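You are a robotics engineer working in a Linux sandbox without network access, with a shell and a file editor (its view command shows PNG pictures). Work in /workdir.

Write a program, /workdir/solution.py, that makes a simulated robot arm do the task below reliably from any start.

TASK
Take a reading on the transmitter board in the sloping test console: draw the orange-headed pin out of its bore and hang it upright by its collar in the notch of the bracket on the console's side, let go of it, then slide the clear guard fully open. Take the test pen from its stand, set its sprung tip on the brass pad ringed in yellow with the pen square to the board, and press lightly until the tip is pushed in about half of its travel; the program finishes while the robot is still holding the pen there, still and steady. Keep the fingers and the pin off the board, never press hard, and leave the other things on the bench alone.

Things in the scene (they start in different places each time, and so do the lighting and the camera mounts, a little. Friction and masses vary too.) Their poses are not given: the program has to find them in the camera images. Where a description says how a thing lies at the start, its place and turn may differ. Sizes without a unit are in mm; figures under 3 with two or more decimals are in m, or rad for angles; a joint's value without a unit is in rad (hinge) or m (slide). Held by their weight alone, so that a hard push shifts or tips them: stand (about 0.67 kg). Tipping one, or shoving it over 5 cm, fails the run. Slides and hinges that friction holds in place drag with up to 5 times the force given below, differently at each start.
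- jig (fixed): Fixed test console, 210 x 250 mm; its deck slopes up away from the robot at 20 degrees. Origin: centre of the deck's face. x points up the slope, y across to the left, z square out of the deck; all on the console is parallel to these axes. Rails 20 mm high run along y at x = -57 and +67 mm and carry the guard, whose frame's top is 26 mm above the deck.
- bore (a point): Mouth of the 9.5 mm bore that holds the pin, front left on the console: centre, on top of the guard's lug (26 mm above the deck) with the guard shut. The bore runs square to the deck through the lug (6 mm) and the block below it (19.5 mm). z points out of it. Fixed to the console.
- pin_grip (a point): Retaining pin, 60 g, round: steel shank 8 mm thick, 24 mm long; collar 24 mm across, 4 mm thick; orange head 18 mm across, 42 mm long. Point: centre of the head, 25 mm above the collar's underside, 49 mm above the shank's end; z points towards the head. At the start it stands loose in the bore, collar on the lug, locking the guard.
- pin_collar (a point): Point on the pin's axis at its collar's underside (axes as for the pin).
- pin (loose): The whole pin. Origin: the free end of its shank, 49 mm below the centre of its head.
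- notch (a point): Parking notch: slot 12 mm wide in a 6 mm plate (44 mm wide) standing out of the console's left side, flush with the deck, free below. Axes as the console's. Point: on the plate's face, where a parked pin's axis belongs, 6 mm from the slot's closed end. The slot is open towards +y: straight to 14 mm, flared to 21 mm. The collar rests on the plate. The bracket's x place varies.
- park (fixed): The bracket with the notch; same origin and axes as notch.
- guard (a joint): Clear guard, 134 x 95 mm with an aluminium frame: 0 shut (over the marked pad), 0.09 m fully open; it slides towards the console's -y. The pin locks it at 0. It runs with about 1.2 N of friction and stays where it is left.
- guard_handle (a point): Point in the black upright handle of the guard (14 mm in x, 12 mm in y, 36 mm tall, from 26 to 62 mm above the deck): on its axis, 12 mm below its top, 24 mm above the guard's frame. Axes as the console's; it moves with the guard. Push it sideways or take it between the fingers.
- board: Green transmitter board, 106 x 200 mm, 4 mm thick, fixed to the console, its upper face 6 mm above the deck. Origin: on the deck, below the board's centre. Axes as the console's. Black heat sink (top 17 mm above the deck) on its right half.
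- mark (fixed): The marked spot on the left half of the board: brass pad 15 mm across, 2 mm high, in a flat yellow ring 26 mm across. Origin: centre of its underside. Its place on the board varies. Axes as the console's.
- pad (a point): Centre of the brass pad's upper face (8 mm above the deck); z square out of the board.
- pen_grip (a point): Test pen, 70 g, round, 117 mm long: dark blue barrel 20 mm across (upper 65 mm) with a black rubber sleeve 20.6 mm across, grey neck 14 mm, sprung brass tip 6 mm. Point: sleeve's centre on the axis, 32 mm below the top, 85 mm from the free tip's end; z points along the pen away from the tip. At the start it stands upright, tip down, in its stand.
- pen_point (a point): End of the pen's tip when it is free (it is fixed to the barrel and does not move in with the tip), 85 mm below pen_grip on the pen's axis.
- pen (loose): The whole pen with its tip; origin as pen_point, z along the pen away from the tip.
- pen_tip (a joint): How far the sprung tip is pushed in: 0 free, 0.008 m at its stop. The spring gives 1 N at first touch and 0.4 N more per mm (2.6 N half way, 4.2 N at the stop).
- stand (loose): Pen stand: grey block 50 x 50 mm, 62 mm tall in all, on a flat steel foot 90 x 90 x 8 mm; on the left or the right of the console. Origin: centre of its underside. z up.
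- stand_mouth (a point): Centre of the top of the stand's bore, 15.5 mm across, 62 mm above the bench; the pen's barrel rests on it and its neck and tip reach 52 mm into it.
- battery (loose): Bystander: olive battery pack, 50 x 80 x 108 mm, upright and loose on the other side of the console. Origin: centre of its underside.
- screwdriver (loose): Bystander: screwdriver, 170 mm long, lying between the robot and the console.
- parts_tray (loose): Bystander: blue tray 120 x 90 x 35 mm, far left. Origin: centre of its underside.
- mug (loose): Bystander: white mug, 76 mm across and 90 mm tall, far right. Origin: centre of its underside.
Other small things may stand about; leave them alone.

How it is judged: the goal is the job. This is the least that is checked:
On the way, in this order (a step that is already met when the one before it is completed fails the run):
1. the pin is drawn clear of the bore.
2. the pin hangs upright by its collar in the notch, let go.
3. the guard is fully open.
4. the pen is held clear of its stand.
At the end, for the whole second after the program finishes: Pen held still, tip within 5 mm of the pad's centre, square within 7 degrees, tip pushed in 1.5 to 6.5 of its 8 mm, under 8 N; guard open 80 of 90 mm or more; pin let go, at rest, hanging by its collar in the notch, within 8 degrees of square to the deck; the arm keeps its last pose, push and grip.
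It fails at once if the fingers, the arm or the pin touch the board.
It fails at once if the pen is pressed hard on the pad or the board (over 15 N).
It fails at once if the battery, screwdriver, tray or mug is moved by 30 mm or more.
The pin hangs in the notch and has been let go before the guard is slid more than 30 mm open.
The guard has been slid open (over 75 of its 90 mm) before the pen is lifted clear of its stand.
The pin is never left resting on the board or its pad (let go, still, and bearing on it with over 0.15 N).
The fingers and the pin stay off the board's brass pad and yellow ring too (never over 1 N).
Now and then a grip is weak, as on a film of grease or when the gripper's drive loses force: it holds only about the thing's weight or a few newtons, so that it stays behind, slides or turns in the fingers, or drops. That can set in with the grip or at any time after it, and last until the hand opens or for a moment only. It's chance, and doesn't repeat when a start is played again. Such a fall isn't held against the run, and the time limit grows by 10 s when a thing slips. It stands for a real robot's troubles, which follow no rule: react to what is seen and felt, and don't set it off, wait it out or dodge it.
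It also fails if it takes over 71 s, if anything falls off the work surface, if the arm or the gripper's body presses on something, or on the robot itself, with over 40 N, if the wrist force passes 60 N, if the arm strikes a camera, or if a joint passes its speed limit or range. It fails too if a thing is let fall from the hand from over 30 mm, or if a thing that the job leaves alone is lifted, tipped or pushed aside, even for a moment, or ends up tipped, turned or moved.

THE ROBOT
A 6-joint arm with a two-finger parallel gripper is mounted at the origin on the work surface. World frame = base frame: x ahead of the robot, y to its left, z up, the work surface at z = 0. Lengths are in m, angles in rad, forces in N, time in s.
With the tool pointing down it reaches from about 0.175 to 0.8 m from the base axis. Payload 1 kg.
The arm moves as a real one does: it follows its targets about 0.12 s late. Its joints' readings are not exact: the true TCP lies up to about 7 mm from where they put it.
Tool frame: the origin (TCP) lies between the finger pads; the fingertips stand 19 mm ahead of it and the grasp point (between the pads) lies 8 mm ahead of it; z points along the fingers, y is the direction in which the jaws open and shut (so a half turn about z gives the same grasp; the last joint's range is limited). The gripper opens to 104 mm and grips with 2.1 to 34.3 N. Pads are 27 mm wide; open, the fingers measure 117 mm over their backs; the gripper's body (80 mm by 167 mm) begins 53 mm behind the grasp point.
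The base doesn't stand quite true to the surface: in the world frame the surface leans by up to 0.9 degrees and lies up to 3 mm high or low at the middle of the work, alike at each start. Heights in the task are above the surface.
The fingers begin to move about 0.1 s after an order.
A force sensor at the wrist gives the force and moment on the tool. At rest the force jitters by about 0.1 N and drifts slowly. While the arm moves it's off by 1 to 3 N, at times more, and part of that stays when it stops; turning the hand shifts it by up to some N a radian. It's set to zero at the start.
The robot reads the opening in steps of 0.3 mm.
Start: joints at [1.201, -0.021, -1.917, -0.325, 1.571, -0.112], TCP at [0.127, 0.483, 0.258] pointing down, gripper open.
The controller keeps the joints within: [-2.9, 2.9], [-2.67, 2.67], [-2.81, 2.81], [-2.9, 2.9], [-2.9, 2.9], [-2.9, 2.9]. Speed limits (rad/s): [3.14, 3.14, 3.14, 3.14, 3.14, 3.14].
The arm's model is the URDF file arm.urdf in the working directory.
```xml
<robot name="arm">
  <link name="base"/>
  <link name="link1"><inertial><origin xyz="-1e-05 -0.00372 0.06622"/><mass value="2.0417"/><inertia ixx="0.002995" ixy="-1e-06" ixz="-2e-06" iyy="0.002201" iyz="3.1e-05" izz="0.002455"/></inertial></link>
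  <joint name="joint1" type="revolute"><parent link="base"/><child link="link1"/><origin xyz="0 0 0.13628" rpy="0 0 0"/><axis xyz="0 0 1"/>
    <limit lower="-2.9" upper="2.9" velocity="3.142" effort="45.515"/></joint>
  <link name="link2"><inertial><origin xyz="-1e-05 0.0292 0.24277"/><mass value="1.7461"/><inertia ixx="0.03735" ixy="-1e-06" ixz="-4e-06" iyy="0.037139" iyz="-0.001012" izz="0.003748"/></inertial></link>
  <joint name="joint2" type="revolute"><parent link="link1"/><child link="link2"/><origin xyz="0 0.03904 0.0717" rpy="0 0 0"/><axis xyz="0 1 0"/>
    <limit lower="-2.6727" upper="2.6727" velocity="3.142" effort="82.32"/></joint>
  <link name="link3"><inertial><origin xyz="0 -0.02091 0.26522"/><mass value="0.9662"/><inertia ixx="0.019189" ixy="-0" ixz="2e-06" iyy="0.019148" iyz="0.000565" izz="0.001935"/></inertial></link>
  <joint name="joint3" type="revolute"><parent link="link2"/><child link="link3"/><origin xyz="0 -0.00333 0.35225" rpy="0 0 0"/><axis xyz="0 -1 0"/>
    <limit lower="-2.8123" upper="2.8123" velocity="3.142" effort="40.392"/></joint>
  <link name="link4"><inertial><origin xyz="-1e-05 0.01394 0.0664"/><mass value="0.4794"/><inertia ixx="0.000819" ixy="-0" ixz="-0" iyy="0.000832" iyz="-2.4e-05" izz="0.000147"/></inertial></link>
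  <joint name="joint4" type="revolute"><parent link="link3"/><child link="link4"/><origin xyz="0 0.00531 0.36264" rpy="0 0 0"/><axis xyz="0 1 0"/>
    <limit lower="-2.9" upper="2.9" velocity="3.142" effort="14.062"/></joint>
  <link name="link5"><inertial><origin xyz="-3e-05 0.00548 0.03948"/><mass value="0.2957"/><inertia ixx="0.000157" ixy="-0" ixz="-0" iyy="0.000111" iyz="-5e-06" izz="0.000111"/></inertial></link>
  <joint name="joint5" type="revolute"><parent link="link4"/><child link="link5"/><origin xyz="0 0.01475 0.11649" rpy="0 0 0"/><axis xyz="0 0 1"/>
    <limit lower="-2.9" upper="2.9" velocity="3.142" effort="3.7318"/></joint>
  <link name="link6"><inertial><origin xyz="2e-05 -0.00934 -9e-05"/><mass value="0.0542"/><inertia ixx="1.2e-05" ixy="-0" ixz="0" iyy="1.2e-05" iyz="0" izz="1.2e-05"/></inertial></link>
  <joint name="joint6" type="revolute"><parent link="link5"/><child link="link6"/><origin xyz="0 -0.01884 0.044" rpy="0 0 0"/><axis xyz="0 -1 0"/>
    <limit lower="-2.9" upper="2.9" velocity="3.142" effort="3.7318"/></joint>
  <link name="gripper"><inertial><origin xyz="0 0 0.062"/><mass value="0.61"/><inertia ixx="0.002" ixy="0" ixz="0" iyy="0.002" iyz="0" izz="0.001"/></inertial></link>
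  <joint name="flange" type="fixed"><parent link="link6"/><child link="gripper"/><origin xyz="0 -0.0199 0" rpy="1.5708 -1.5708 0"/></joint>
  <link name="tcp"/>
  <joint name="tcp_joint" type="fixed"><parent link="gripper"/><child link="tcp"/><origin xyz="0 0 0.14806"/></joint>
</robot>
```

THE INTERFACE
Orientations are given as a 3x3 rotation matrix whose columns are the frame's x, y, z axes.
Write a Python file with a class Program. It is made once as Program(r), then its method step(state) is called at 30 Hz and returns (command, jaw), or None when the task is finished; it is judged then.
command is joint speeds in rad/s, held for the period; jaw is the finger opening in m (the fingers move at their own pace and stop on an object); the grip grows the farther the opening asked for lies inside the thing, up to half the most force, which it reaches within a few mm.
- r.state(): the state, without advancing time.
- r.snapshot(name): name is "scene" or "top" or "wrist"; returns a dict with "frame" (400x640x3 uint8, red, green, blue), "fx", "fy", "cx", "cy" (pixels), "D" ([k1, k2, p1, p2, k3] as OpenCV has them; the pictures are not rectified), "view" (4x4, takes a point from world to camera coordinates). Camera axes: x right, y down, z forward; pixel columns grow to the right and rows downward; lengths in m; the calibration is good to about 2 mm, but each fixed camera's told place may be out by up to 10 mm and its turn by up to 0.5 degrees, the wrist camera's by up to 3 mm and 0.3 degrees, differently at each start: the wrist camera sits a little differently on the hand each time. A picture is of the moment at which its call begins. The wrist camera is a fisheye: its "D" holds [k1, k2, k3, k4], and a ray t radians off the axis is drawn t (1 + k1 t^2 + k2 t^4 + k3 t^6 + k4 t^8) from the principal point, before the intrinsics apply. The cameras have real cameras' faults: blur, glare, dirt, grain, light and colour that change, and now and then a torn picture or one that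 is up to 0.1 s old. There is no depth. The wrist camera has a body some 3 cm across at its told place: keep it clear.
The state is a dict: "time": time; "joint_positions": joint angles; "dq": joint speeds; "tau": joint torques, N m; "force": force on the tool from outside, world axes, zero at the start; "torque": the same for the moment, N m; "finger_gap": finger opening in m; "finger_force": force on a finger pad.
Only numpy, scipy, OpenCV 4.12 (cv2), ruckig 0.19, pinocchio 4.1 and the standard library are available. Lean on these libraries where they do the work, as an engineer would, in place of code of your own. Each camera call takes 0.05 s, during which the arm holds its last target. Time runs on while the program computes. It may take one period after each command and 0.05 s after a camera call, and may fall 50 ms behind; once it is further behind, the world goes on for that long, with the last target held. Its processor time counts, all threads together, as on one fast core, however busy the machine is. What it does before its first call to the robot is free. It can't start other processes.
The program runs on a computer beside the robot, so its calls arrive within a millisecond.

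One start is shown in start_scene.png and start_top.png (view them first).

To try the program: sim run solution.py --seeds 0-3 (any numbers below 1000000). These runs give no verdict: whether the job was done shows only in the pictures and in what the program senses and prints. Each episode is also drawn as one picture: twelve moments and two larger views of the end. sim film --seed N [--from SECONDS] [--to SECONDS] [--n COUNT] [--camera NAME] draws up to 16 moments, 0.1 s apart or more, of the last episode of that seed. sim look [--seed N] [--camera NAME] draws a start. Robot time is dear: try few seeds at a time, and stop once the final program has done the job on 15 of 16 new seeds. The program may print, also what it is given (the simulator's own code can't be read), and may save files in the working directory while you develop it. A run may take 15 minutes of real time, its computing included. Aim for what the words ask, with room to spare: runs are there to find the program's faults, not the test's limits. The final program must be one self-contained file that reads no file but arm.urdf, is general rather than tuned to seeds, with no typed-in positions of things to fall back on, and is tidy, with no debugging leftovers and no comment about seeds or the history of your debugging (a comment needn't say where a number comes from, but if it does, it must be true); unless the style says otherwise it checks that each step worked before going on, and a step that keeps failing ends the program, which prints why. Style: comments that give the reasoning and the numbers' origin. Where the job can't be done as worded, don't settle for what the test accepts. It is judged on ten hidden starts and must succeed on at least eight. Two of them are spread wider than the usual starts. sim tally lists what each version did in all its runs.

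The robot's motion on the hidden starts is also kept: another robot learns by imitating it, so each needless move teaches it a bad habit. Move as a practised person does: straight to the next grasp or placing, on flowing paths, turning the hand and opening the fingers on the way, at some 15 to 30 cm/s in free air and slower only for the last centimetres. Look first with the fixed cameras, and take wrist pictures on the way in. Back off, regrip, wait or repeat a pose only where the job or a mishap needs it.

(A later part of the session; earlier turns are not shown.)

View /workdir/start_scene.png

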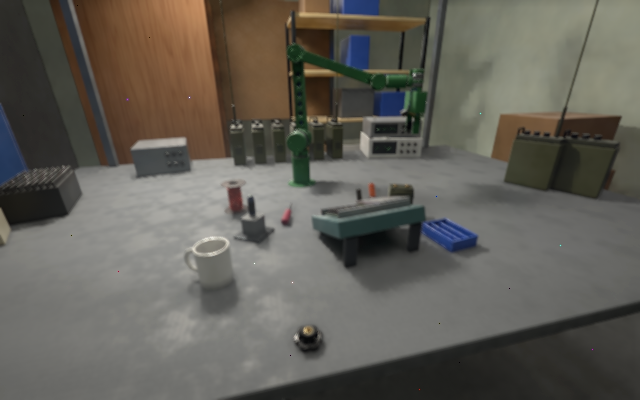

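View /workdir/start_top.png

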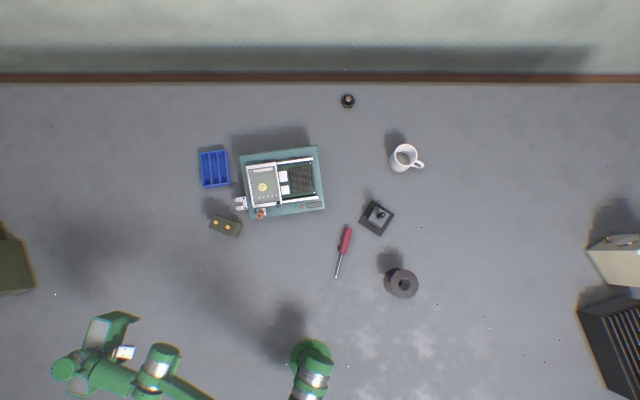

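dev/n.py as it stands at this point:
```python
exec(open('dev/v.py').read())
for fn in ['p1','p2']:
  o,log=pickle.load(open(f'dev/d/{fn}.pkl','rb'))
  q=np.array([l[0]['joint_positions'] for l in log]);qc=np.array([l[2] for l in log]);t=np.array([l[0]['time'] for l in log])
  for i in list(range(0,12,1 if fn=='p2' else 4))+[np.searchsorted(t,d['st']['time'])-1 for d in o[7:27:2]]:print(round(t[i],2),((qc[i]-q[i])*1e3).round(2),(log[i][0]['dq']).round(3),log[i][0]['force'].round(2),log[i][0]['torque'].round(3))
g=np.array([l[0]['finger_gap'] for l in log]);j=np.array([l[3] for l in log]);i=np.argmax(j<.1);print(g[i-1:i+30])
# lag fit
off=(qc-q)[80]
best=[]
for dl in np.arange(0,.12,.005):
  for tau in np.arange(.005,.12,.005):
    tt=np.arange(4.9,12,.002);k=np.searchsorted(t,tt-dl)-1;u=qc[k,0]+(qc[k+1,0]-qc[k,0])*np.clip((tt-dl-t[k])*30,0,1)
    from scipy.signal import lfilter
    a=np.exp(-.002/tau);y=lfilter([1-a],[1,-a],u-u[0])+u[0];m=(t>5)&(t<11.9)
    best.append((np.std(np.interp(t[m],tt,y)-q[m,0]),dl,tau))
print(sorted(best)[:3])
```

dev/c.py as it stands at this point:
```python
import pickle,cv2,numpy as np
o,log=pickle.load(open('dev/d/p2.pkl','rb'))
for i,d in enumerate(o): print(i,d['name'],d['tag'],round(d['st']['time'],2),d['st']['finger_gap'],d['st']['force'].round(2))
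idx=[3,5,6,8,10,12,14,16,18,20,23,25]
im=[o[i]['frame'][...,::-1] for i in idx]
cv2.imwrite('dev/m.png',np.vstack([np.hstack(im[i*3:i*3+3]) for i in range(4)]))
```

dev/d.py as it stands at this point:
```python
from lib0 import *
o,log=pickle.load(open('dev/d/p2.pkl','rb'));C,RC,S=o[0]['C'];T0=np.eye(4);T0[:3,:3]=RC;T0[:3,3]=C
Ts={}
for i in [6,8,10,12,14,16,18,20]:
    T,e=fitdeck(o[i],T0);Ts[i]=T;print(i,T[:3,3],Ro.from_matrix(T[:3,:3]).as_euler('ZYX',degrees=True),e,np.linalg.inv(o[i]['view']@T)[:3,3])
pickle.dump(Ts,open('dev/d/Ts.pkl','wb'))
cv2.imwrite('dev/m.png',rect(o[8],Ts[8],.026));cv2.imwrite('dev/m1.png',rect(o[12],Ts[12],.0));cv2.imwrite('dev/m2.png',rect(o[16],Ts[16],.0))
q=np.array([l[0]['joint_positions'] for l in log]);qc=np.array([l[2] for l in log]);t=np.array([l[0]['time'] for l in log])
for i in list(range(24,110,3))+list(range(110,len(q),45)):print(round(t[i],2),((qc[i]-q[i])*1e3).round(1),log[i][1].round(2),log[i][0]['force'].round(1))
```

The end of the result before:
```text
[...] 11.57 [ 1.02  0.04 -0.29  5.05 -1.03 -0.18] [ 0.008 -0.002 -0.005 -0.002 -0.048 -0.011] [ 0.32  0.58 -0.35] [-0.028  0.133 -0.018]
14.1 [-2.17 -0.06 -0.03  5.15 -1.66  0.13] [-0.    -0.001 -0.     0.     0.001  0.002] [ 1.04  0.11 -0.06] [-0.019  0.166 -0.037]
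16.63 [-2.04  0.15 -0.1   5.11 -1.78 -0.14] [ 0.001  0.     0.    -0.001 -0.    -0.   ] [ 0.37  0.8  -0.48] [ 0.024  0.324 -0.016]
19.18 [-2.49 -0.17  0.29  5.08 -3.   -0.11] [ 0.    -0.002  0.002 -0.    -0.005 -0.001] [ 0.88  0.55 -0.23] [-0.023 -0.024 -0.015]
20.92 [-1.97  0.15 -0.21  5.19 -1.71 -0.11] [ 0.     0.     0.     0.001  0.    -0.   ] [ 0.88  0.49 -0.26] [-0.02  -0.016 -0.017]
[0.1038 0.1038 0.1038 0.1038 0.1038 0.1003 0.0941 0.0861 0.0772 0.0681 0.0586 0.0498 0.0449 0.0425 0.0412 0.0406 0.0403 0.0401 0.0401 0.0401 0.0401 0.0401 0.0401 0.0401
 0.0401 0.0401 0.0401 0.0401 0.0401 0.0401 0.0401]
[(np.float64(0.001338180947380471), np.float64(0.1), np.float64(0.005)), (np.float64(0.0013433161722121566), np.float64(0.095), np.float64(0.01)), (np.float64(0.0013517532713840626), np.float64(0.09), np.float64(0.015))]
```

```bash
cd /workdir; cat > dev/plt.py <<'E'
import cv2,numpy as np
def plot(t,rows,fn='dev/m.png',W=1800,h=220,marks=()):
    ims=[];cols=[(0,0,220),(0,150,0),(220,0,0),(0,0,0),(0,150,200),(200,0,200)]
    for name,y in rows:
        y=np.asarray(y,float).reshape(len(t),-1);im=np.full((h,W,3),255,'u1');lo,hi=y.min(),y.max()+1e-9
        X=lambda v:(50+(np.asarray(v)-t[0])/(t[-1]-t[0])*(W-60));Yy=lambda v:(h-10-(v-lo)/(hi-lo)*(h-25))
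        st=10**np.floor(np.log10((hi-lo)/2));st*=[1,2,5][int((hi-lo)/st>8)+int((hi-lo)/st>15)]
        for v in np.arange(np.ceil(lo/st)*st,hi,st): cv2.line(im,(50,int(Yy(v))),(W,int(Yy(v))),(220,220,220));cv2.putText(im,'%.4g'%round(v,6),(0,int(Yy(v))+4),0,.4,(0,0,0))
        for v in np.arange(np.ceil(t[0]),t[-1]): cv2.line(im,(int(X(v)),0),(int(X(v)),h),(220,220,220));cv2.putText(im,'%d'%v,(int(X(v)),h-1),0,.4,(0,0,0))
        for k in range(y.shape[1]): cv2.polylines(im,[np.c_[X(t),Yy(y[:,k])].astype('i4')],False,cols[k%6],1,cv2.LINE_AA)
        cv2.putText(im,name,(60,12),0,.5,(0,0,0));ims.append(im)
    cv2.imwrite(fn,np.vstack(ims))
E
cat > dev/n.py <<'E'
exec(open('dev/v.py').read());from plt import plot
o,log=pickle.load(open(f'dev/d/p2.pkl','rb'))
q=np.array([l[0]['joint_positions'] for l in log]);qc=np.array([l[2] for l in log]);t=np.array([l[0]['time'] for l in log])
qd=np.array([np.interp(t-.105,t,qc[:,k]) for k in range(6)]).T;m=t>2.5
F=np.array([l[0]['force'] for l in log]);c=np.array([l[1] for l in log])
plot(t[m],[('err123',(qd-q)[m,:3]*1e3),('err456',(qd-q)[m,3:]*1e3),('v123',c[m,:3]),('v456',c[m,3:]),('F',F[m])],h=260)
E
python dev/n.py
```

View /workdir/dev/m.png

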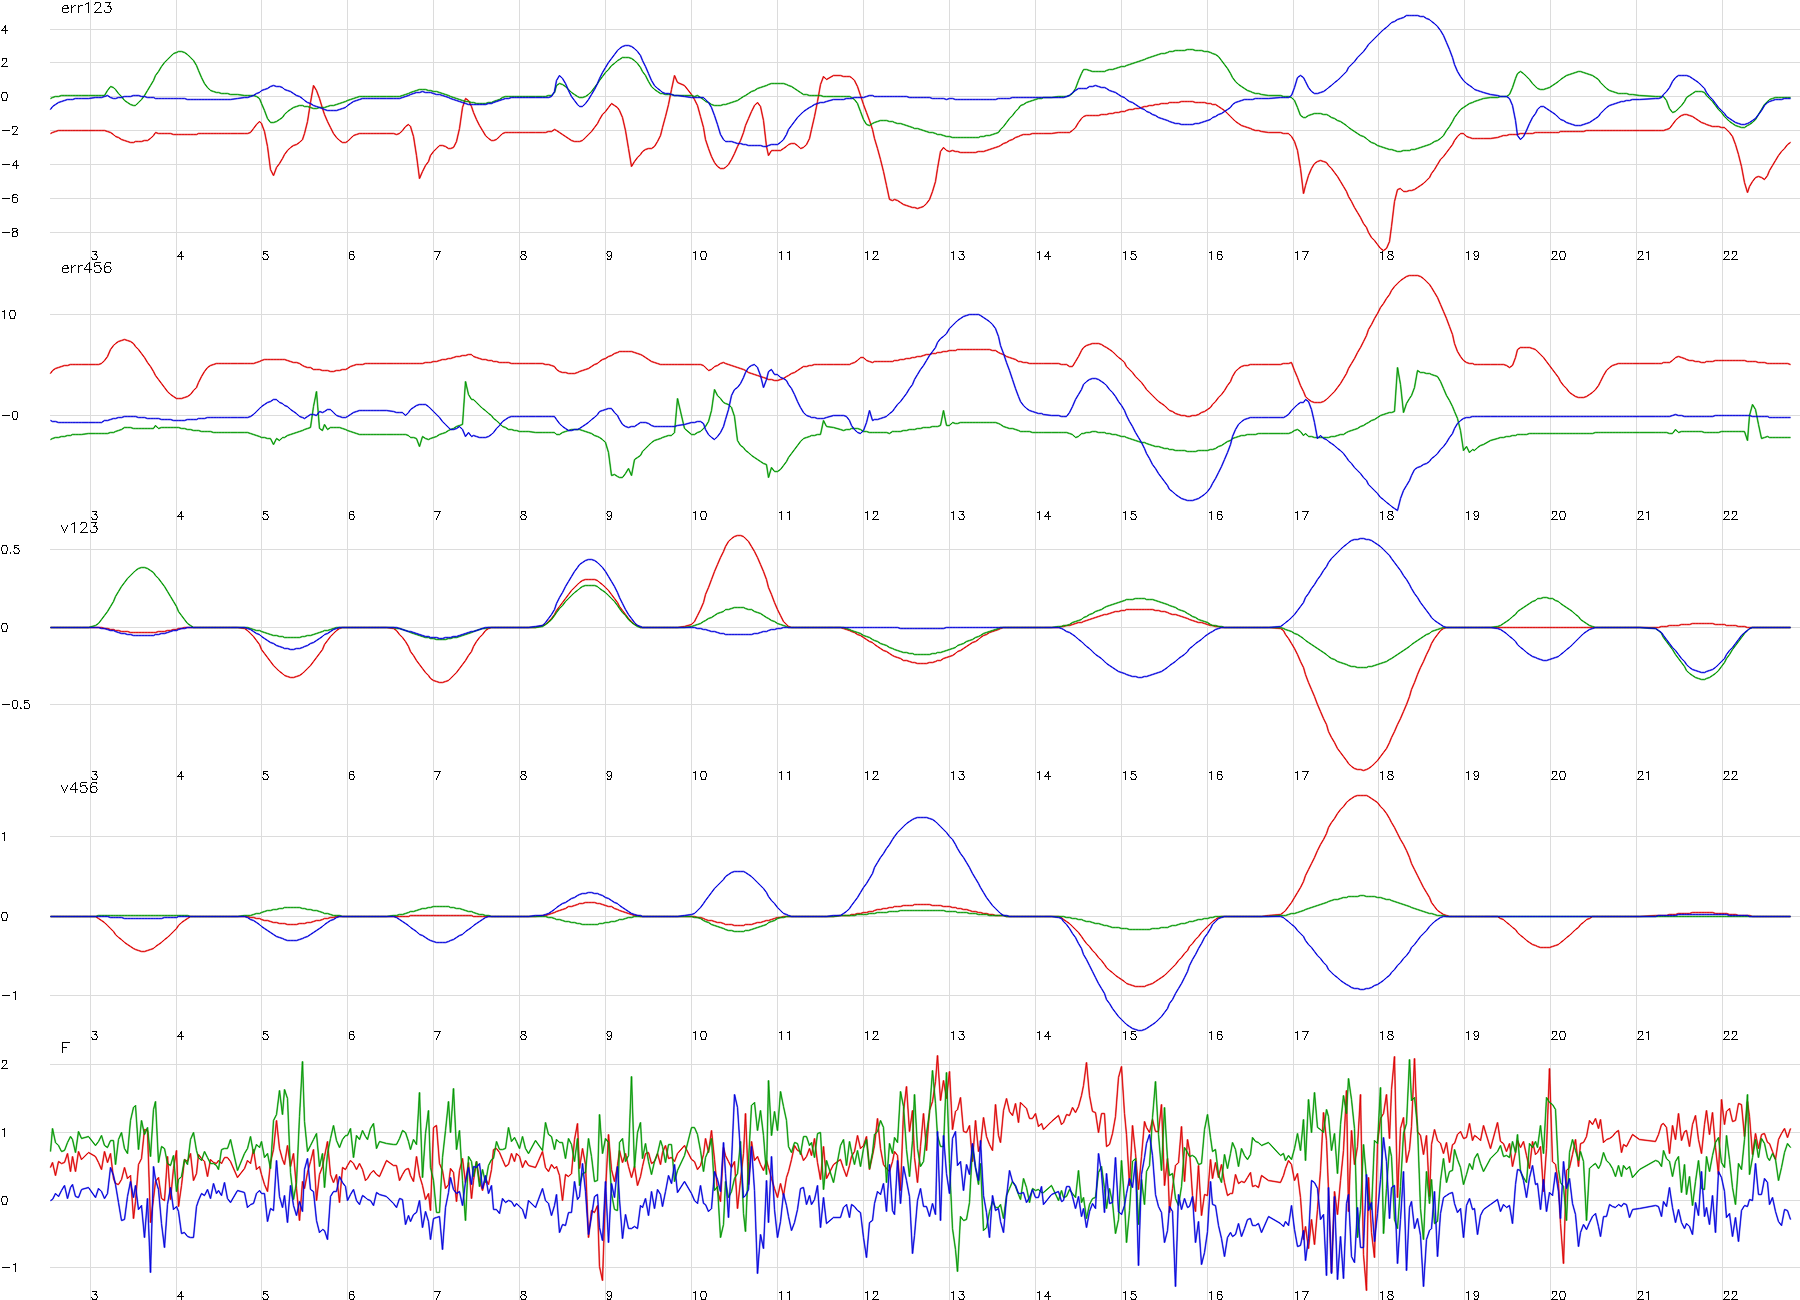

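```bash
cd /workdir; cat > dev/p_head.py <<'E'
"""Park the pin, open the guard, and hold the test pen on the marked pad.

The top camera finds the console and the pen stand to a centimetre or so. Wrist pictures
taken on the way in refine that against the hand itself, which cancels the errors of the
joint readings, and every contact is finished by feel. The job is written as a generator
that yields once per control period.
"""
import cv2
import numpy as np
import pinocchio as pin
from numpy.linalg import inv, norm, solve
from ruckig import InputParameter, Ruckig, Trajectory
from scipy.linalg import block_diag

cv2.setNumThreads(1)  # all threads' time is charged, so more of them gain nothing

E
cat > dev/p_track.py <<'E'


class WristPicture(Picture):
    """A picture from the hand, which knows where the hand was and what it hid."""

    def __init__(self, shot, arm, mount_error):
        super().__init__(shot)
        self.tool, self.twist, self.gap = arm.tool, arm.twist(), arm.gap
        self.view = self.view @ self.tool @ mount_error @ inv(self.tool)

    def hidden(self, points):
        half = self.gap / 2 / MM
        hand = [box((-60, 18), (-86, 86), (-110, -58))]
        for side in (-1, 1):
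            hand += [box((-14, 14), side * (half + np.array([0, 10])), (-50, 20)),
                     box((-19, 19), side * (half + np.array([0, 31])), (-60, -48))]
        return super().hidden(points) | blocked(apply(inv(self.tool), points), self.eye(self.tool), hand)


class Track:
    """Kalman estimate of a fixed thing's pose, in the frame that the joint readings give."""

    def __init__(self, pose, spread):
        self.pose, self.spread, self.seen_from = pose, spread, None

    def update(self, picture, outline_for):
        """Fold in a wrist picture; returns the pose in that picture, or None if not seen."""
        if self.seen_from is not None:  # the readings' error changes as the arm moves
            travel = norm(picture.tool[:3, 3] - self.seen_from)
            self.spread = self.spread + covariance(15 * travel, 2 * travel)
        self.seen_from = picture.tool[:3, 3]
        # A picture may be up to 0.1 s old, so it says little along the hand's motion.
        axes, (speed, spin) = self.pose[:3, :3], picture.twist
        speed = speed + np.cross(spin, self.pose[:3, 3] - self.seen_from)
        smear = 0.04 * np.r_[speed @ axes, spin @ axes]
        noise = np.outer(smear, smear) + covariance(0.3, 0.15)
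        doubt = self.spread + noise

        guess = self.pose
        outline = outline_for(picture.eye(guess))
        sparse = picture.visible(outline, guess)[::5]
        reach = min(3 * np.sqrt(doubt[[0, 1], [0, 1]].max()), 0.045)
        if reach > 5 * MM and len(sparse) > 5:
            span = np.arange(-reach, reach, 3 * MM)
            shifts = grid(span, span) @ axes.T
            guess = frame(shifts[picture.scan(sparse, guess, shifts, 1.5).argmax()]) @ guess
        step, info, share = picture.fit(outline, guess, 2 * doubt + covariance(1, 0.3), (5, 3, 2, 1.5))
        if share < 0.28:  # clear pictures give 0.8, half blown-out ones 0.4, misses under 0.2
            return None
        seen = guess @ nudge(step)
        change = inv(self.pose) @ seen
        gain = self.spread @ inv(doubt + inv(info + np.eye(6)))
        self.pose = self.pose @ nudge(gain @ np.r_[change[:3, 3], pin.log3(change[:3, :3])])
        self.spread = self.spread - gain @ self.spread
        return seen


class Spot:
    """Where a fitting sits on the console, by the summed evidence of all pictures."""

    def __init__(self, outline, places):
        self.outline, self.places = outline, places
        self.evidence = np.zeros(len(places))

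    def update(self, picture, console, weight=1.0):
        scores = picture.scan(self.outline, console, self.places @ console[:3, :3].T)
        self.evidence += weight * np.maximum(scores, 0) ** 4  # so that clear pictures prevail

    def found(self):
        return self.evidence.max() > 0.3 * 0.5 ** 4

    def place(self):
        near = norm(self.places - self.places[self.evidence.argmax()], axis=1) < 3.2 * MM
        return np.average(self.places[near], 0, self.evidence[near] + 1e-9)


# ---------------------------------------------------------------------------
# Motion
# ---------------------------------------------------------------------------
PERIOD = 1 / 30
START = np.array([1.201, -0.021, -1.917, -0.325, 1.571, -0.112])
FREE_SPEED = 0.28
TURN_SPEED = 1.3
JOINT_SPEED = 2.4  # three quarters of the limit


class Stroke:
    """One straight, jerk-limited move of the hand, from rest to rest."""

    def __init__(self, shift, rotation, speed, accel):
        self.shift, self.rotation, self.time = shift, rotation, 0.0
        # A turn counts as the path that takes equally long at full speed.
        self.length = max(norm(shift), norm(rotation) * FREE_SPEED / TURN_SPEED, 1e-6)
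        plan = InputParameter(1)
        plan.target_position = [self.length]
        plan.max_velocity, plan.max_acceleration, plan.max_jerk = [speed], [accel], [7 * accel]
        self.profile = Trajectory(1)
        Ruckig(1).calculate(plan, self.profile)

    def share(self):
        return self.profile.at_time(min(self.time, self.profile.duration))[0][0] / self.length

    def left(self):
        return self.length * (1 - self.share())

    def done(self):
        return self.time >= self.profile.duration


class Arm:
    """The hand follows the sum of its strokes. Starting a stroke before the last has
    ended rounds the corner, and a late correction is just one more small stroke."""

    def __init__(self):
        self.model = pin.buildModelFromUrdf("arm.urdf")
        self.data = self.model.createData()
        self.tcp = self.model.getFrameId("tcp")
        self.target = None
        self.jaw = 0.104
        self.strokes = []
        self.forces = []

    def forward(self, q):
        pin.framesForwardKinematics(self.model, self.data, q)
        return self.data.oMf[self.tcp].homogeneous.copy()

    def jacobian(self, q):
        return pin.computeFrameJacobian(self.model, self.data, q, self.tcp, pin.LOCAL_WORLD_ALIGNED)

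    def read(self, state):
        self.state = state
        self.tool = self.forward(state["joint_positions"])
        self.gap = state["finger_gap"]
        self.forces.append(state["force"])
        if self.target is None:
            # The controller adds our speeds to its target. That begins at the stated start,
            # from which the first readings stray by up to 5 mrad.
            q = state["joint_positions"]
            self.target = (START if abs(q - START).max() < 0.02 else q).copy()
            self.base = self.forward(self.target)

    def twist(self):
        return np.split(self.jacobian(self.state["joint_positions"]) @ self.state["dq"], 2)

    def force(self, periods=2):
        return np.mean(self.forces[-periods:], axis=0)

    def pose(self, finished=False):
        """Where the strokes put the hand now, or once they are all finished."""
        pose = self.base.copy()
        for stroke in self.strokes:
            share = 1.0 if finished else stroke.share()
            pose[:3, 3] += share * stroke.shift
            pose[:3, :3] = turn(share * stroke.rotation) @ pose[:3, :3]
        return pose

    def move(self, goal, speed=FREE_SPEED, accel=1.0):
        last = self.pose(finished=True)
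        rotation = pin.log3(goal[:3, :3] @ last[:3, :3].T)
        self.strokes.append(Stroke(goal[:3, 3] - last[:3, 3], rotation, speed, accel))
        return self.strokes[-1]

    def move_by(self, shift, speed=FREE_SPEED, accel=1.0):
        return self.move(frame(shift) @ self.pose(finished=True), speed, accel)

    def halt(self):
        self.base, self.strokes = self.pose(), []

    def give(self, push, axes):
        """Yield to a sideways push along `axes`; slowly, because the arm lags by 0.12 s."""
        for axis in axes:
            excess = push @ axis - np.clip(push @ axis, -1.5, 1.5)
            self.base[:3, 3] += axis * np.clip(0.8 * MM * excess, -0.008, 0.008) * PERIOD

    def command(self):
        for stroke in self.strokes:
            stroke.time += PERIOD
        if all(stroke.done() for stroke in self.strokes):
            self.halt()
        goal, q = self.pose(), self.target.copy()
        for _ in range(3):
            now, jacobian = self.forward(q), self.jacobian(q)
            error = np.r_[goal[:3, 3] - now[:3, 3], pin.log3(goal[:3, :3] @ now[:3, :3].T)]
            q += solve(jacobian.T @ jacobian + 1e-4 * np.eye(6), jacobian.T @ error)
        q = np.clip(q, self.model.lowerPositionLimit + 0.03, self.model.upperPositionLimit - 0.03)
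        speeds = (q - self.target) / PERIOD
        speeds /= max(1.0, abs(speeds).max() / JOINT_SPEED)
        self.target += speeds * PERIOD
        return speeds, self.jaw
E
cat > dev/p_task.py <<'E'


# ---------------------------------------------------------------------------
# The job
# ---------------------------------------------------------------------------
DOWN = np.diag([1.0, -1.0, -1.0])
GRASP_POINT, FINGERTIPS = 8 * MM, 19 * MM
OPEN = 40 * MM
PIN_GRIP = 24 * MM
PEN_GRIP = 85 * MM
PEN_SEAT = 10 * MM


class Stuck(Exception):
    pass


class Program:
    def __init__(self, r):
        self.robot, self.arm = r, Arm()
        self.mount_error = np.eye(4)
        self.opening, self.pin_in_bore = 0.0, True
        self.notch = Spot(bracket_outline(EITHER),
                          grid(np.arange(-90, 90, 0.5) * MM, [NOTCH_Y]))
        self.pad = Spot(ring_outline(YELLOW),
                        grid(np.arange(-36, 47) * MM, np.arange(20, 91) * MM) + PAD_HEIGHT * Z)
        self.job = self.run()

    def step(self, state):
        self.arm.read(state)
        try:
            next(self.job)
        except StopIteration:
            return None
        except Stuck as reason:
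            print(f"Stopped at {state['time']:.1f} s: {reason}")
            return None
        return self.arm.command()

    def note(self, *a): pass

    def run(self):
        self.survey()
        yield from self.take_pin()
        yield from self.park_pin()
        yield from self.open_guard()
        yield from self.take_pen()
        yield from self.press()

    def wrist_picture(self):
        self.arm.read(self.robot.state())
        return WristPicture(self.robot.snapshot("wrist"), self.arm, self.mount_error)

    def survey(self):
        shot = self.robot.snapshot("wrist")
        step, _, share = Picture(shot).fit(hand_outline(self.arm.gap), self.arm.tool,
                                           covariance(2, 0.2), (7, 4, 2.5, 1.5))
        self.mount_error = nudge(step)
        top = Picture(self.robot.snapshot("top"))
        pose, share = find_console(top)
        self.note('console', pose, share)
        self.notch.update(top, pose, 0.3)
        self.pad.update(top, pose, 0.3)
        self.console = Track(pose, covariance([10, 10, 7], 1))
        pose, share = find_stand(top, pose)
        self.note('stand', pose, share)
        self.stand = Track(pose, covariance([10, 10, 4], [0.8, 0.8, 3]))

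    def see_console(self, picture):
        seen = self.console.update(picture, lambda eye: console_outline(eye, self.opening, self.pin_in_bore))
        if seen is not None:
            if self.opening == 0:
                self.notch.update(picture, seen)
            self.pad.update(picture, seen)
        self.note('see', seen, self.console.pose, self.notch.place(), self.pad.place())
        return seen

    def see_stand(self, picture):
        seen = self.stand.update(picture, stand_outline)
        self.note('seestand', seen, self.stand.pose)
        return seen

    def over(self, point):
        return self.console.pose @ frame(point + GRASP_POINT * Z, DOWN)

    def until(self, stroke, left=0.0):
        while not stroke.done() and stroke.left() > left:
            yield

    def wait(self, seconds):
        for _ in range(round(seconds / PERIOD)):
            yield

    def reach(self, goal, see, hover):
        arm = self.arm
        def above():
            return goal() @ frame(-hover * Z)
        travel = arm.move(above())
        yield from self.until(travel, 0.09)
        see(self.wrist_picture())
        arm.move(above(), 0.1, 0.6)
        yield from self.until(travel, 0.03)
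        descent = arm.move(goal(), 0.16, 0.5)
        yield from self.until(descent, 0.04)
        see(self.wrist_picture())
        arm.move(goal(), 0.05, 0.5)
        yield from self.until(descent)
        see(self.wrist_picture())
        arm.move(goal(), 0.05, 0.5)

    def grip(self, size):
        arm = self.arm
        free = arm.force(3)
        arm.jaw = size - 10 * MM
        for k in range(15):
            yield
            arm.give(arm.force() - free, [arm.tool[:3, 1]])
        self.note('grip', arm.gap, arm.state['finger_force'], arm.force() - free)
        self.wrist_picture()
        return free

    def take_pin(self):
        arm = self.arm
        arm.jaw = OPEN
        yield from self.reach(lambda: self.over(BORE + PIN_GRIP * Z), self.see_console, 0.075)
        free = yield from self.grip(18 * MM)
        self.pin_in_bore = False
        lift = arm.move_by(38 * MM * self.console.pose[:3, 2], 0.1, 0.6)
        yield from self.until(lift, 0.014)
        self.wrist_picture()
        yield from self.until(lift, 0.010)

    def park_pin(self):
        arm = self.arm
        def at(y, z):
            return self.over(self.notch.place() + mm(0, y, z) + PIN_GRIP * Z)
        carry = arm.move(at(21, 64), 0.22)
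        yield from self.until(carry, 0.03)
        descent = arm.move(at(21, 4), 0.14, 0.6)
        yield from self.until(descent, 0.04)
        self.see_console(self.wrist_picture())
        arm.move(at(21, 4), 0.05, 0.5)
        yield from self.until(descent, 0.006)
        slide = arm.move(at(0, 4), 0.05, 0.4)
        yield from self.until(slide, 0.002)
        self.see_console(self.wrist_picture())
        free = arm.force(4)
        lower = arm.move(at(0, -3), 0.01, 0.2)
        up = self.console.pose[:3, 2]
        while not lower.done() and (arm.force(1) - free) @ up < 2:
            yield
        arm.halt()
        self.note('seated', (inv(at(0, 0)) @ arm.tool)[:3, 3], arm.force(1) - free)
        arm.jaw = OPEN
        yield from self.wait(0.25)
        rise = arm.move_by(41 * MM * up, 0.18)
        yield from self.until(rise, 0.008)
        self.see_console(self.wrist_picture())

    def open_guard(self):
        arm = self.arm
        def at(opening):
            return self.over(np.array([HANDLE[:, 0].mean(), HANDLE[1, 1] + OPEN / 2 + 7.4 * MM - opening, 55 * MM]))
        free = arm.force(4)
        approach = arm.move(at(-0.008), 0.2)
        yield from self.until(approach, 0.02)
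        push = arm.move(at(0.085), 0.13, 0.6)
        self.opening = GUARD_TRAVEL
        along = self.console.pose[:3, 1]
        yield from self.until(push, 0.02)
        drag = (arm.force(8) - free) @ along
        yield from self.until(push, 0.002)
        creep = arm.move(at(0.096), 0.012, 0.3)
        while not creep.done() and (arm.force() - free) @ along < drag + 4:
            yield
        arm.halt()
        self.note('guard', drag, (inv(at(0.0)) @ arm.tool)[:3, 3], arm.force(1) - free, arm.gap)
        self.see_console(self.wrist_picture())
        rise = arm.move_by(self.console.pose[:3, :3] @ mm(0, 12, 38), 0.2)
        yield from self.until(rise, 0.018)

    def take_pen(self):
        arm = self.arm
        def goal():
            up = self.stand.pose[:3, 2]
            side = unit(np.cross(up, self.console.pose[:3, 0]))
            axes = np.c_[np.cross(side, up), side, up]
            return frame(apply(self.stand.pose, (PEN_SEAT + PEN_GRIP + GRASP_POINT) * Z), axes @ DOWN)
        yield from self.reach(goal, self.see_stand, 0.085)
        free = yield from self.grip(20.6 * MM)
        lift = arm.move_by(0.14 * self.stand.pose[:3, 2], 0.22, 0.6)
        yield from self.until(lift, 0.1)
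        self.wrist_picture()
        yield from self.until(lift, 0.078)

    def press(self):
        arm = self.arm
        def at(height):
            return self.over(self.pad.place() + (PEN_GRIP + height) * Z)
        carry = arm.move(at(0.055))
        yield from self.until(carry, 0.08)
        self.see_console(self.wrist_picture())
        arm.move(at(0.055), 0.1, 0.6)
        yield from self.until(carry, 0.025)
        descent = arm.move(at(0.006), 0.12, 0.5)
        yield from self.until(descent, 0.015)
        self.see_console(self.wrist_picture())
        arm.move(at(0.006), 0.05, 0.5)
        yield from self.until(descent)
        self.see_console(self.wrist_picture())
        creep = arm.move(at(-0.004), 0.009, 0.2)
        yield from self.until(creep)
        yield from self.wait(0.5)
        self.see_console(self.wrist_picture())
        self.robot.snapshot('scene')
E
cat > dev/wrap.py <<'E'


import pickle as _pk, time as _tm
_P = Program
class _R:
    def __init__(s, r, owner): s.r, s.o = r, owner
    def state(s): return s.r.state()
    def snapshot(s, n):
        st = s.r.state(); d = s.r.snapshot(n); e = dict(d); e['st'] = st; e['name'] = n; e['E'] = s.o.mount_error
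        s.o._pics.append(e); s.o._new = True; return d
class Program(_P):
    def __init__(s, r):
        s._pics, s._log, s._notes = [], [], []; s._fn = 'dev/d/run_%d.pkl' % (_tm.time() * 1000); s._f = open(s._fn, 'wb'); s._new = False
        super().__init__(_R(r, s))
    def note(s, *a): s._notes.append((s.arm.state['time'], s._n + len(s._pics) - 1) + a)
    _n = 0
    def step(s, st):
        t = _tm.process_time(); c = super().step(st)
        s._log.append((st, c, s.arm.pose(), _tm.process_time() - t))
        _pk.dump((s._pics, s._log, s._notes), s._f); s._f.flush(); s._n += len(s._pics); s._pics, s._log, s._notes = [], [], []
        return c
E
cat > dev/build.sh <<'E'
cd /workdir; cat dev/p_head.py dev/p_vision.py dev/p_track.py dev/p_task.py > dev/full.py; cat dev/full.py dev/wrap.py > dev/dbg.py
E
cat > dev/run.sh <<'E'
cd /workdir; sh dev/build.sh
for s in "$@"; do sim run dev/dbg.py --seeds $s | grep -v '^1 run'; f=$(ls -t dev/d/run_*.pkl | head -1); mv $f dev/d/s$s.pkl; rm -f dev/d/run_*; done
E
cat > dev/u.py <<'E'
import sys
exec(open('dev/full.py').read())
import pickle,time
from plt import plot
from scipy.spatial.transform import Rotation as Ro
np.set_printoptions(precision=2,suppress=True,linewidth=200)
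src=open('dev/v.py').read();exec(src[src.index('_m=pin'):src.index('class WP')])
def load(s):
    f=open(f'dev/d/s{s}.pkl','rb');P,L,N=[],[],[]
    while 1:
        try:a,b,c=pickle.load(f)
        except Exception:break
        P+=a;L+=b;N+=c
    return P,L,N
def wp(d):
    a=Arm();a.read(d['st']);return WristPicture(d,a,d['E'])
def fmt(a):
    if isinstance(a,np.ndarray) and a.shape==(4,4): return '%s%s'%ps(a)
    if isinstance(a,np.ndarray): return str((a*1e3).round(1)) if abs(a).max()<.2 else str(a)
    return '%.4f'%a if isinstance(a,(float,np.floating)) else str(a)
def notes(N):
    for n in N: print('%.2f'%n[0],*[fmt(a) for a in n[1:]])
def curves(L,t0=0,t1=99,fn='dev/m1.png'):
    L=[l for l in L if t0<=l[0]['time']<=t1];t=np.array([l[0]['time'] for l in L]);T=np.array([fk(l[0]['joint_positions']) for l in L])
    v=norm(np.gradient(T[:,:3,3],t,axis=0),axis=1)
    plot(t,[('speed',v),('z',T[:,2,3]*1e3),('F tool',[l[0]['force']@R[:3,:3] for l,R in zip(L,T)]),('gap,ff',[(min(l[0]['finger_gap']*1e3,45),l[0]['finger_force']) for l in L]),('cpu',[min(l[3],.15) for l in L])],fn,h=200)
def sheet(P,fn='dev/m.png',n=5,idx=None):
    ims=[]
    for i,d in enumerate(P):
        if d['name']!='wrist' or (idx and i not in idx):continue
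        im=cv2.resize((255*(d['frame'][70:290,210:450,::-1]/255)**.7).astype('u1'),None,fx=1.6 if not idx else 3,fy=1.6 if not idx else 3,interpolation=cv2.INTER_CUBIC);cv2.putText(im,'%d %.1f'%(i,d['st']['time']),(2,14),0,.5,(0,0,255),2);ims.append(im)
    grid_(ims,n,fn)
if __name__=='__main__' and sys.argv[0].endswith('u.py'):
    P,L,N=load(sys.argv[1]);notes(N);curves(L);sheet(P)
E
sh dev/run.sh 13; python dev/u.py 13
```

View /workdir/dev/m.png

View /workdir/dev/m1.png

```text
seed 13: ran (19.8 s, 0.48 s of it while the program computed)
  peaks (forces smoothed over 0.04 s; joint_speed as a share of its limit): {'wrist_N': 10.84, 'joint_speed': 0.23}
seed 13 drawn, picture: /workdir/pics/film_6_13.png
0.00 1 console [531.9  59.2  92.9][ -8.47 -20.06   0.32] 0.7090
0.00 1 stand [ 390.6 -269.4    0.8][63.2  -0.19 -0.06] 0.8303
2.08 2 see [524.9  52.1  93.3][ -8.12 -21.36   0.24] [524.7  53.3  93.4][ -7.95 -21.23   0.21] [-10.4 145.    0. ] [17.9 42.9  8. ]
2.83 3 see [523.9  52.6  92.4][ -7.66 -20.89  -0.17] [523.7  52.7  93. ][ -7.71 -21.    -0.07] [-10.2 145.    0. ] [17.9 42.2  8. ]
3.35 4 see [523.6  52.6  92.5][ -7.6  -20.97  -0.2 ] [523.6  52.6  92.5][ -7.65 -20.98  -0.14] [-10.2 145.    0. ] [17.9 42.2  8. ]
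3.90 4 grip 0.0175 17.1482 [-1.02 -0.6   2.21]
5.37 7 see [524.   52.5  92.8][ -7.67 -21.17  -0.39] [524.1  52.5  92.7][ -7.67 -21.08  -0.28] [-10.2 145.    0. ] [17.9 42.2  8. ]
6.22 8 see [523.6  52.   92. ][ -7.62 -21.19  -0.36] [523.7  52.5  92.1][ -7.64 -21.12  -0.31] [-10.2 145.    0. ] [17.8 42.2  8. ]
6.90 8 seated [ 0.5 -0.2 -0.8] [-2.26 -0.36  2.75]
7.57 9 see [523.8  52.   92.2][ -7.63 -21.43  -0.42] [523.8  52.1  92.1][ -7.64 -21.21  -0.34] [-10.2 145.    0. ] [17.8 42.2  8. ]
10.22 9 guard 5.9476 [-0.3 89.8 -0.6] [0.47 9.23 0.62] 0.0398
10.22 10 see [523.1  51.9  92.1][ -7.69 -21.41  -0.17] [523.1  51.9  92.1][ -7.68 -21.35  -0.21] [-10.2 145.    0. ] [17.2 42.2  8. ]
11.57 11 seestand [ 385.2 -278.9    4.3][63.76 -0.39 -1.48] [ 385.  -278.7    3.5][63.68 -0.1  -1.24]
12.38 12 seestand [ 384.4 -279.8    5.8][63.81 -0.06 -1.51] [ 384.4 -279.6    3.8][63.75  0.   -1.25]
12.90 13 seestand [ 384.1 -279.6    4.2][63.75  0.17 -1.3 ] [ 384.1 -279.6    4.2][63.75  0.11 -1.26]
13.45 13 grip 0.0199 17.1431 [-0.15 -0.59  0.43]
15.45 16 see [524.   51.5  92.6][ -7.45 -21.41  -0.4 ] [524.   51.5  92.6][ -7.53 -21.37  -0.31] [-10.2 145.    0. ] [17.2 42.2  8. ]
16.20 17 see [524.1  51.4  92.6][ -7.59 -21.21  -0.33] [524.1  51.4  92.6][ -7.57 -21.29  -0.32] [-10.2 145.    0. ] [17.2 42.9  8. ]
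16.55 18 see [524.   51.3  92.2][ -7.62 -21.29  -0.21] [524.1  51.3  92.3][ -7.59 -21.29  -0.28] [-10.2 145.    0. ] [17.2 43.   8. ]
18.40 19 see [523.9  51.3  92.2][ -7.61 -21.27  -0.16] [524.   51.3  92.2][ -7.6  -21.28  -0.24] [-10.2 145.    0. ] [17.2 43.   8. ]
```

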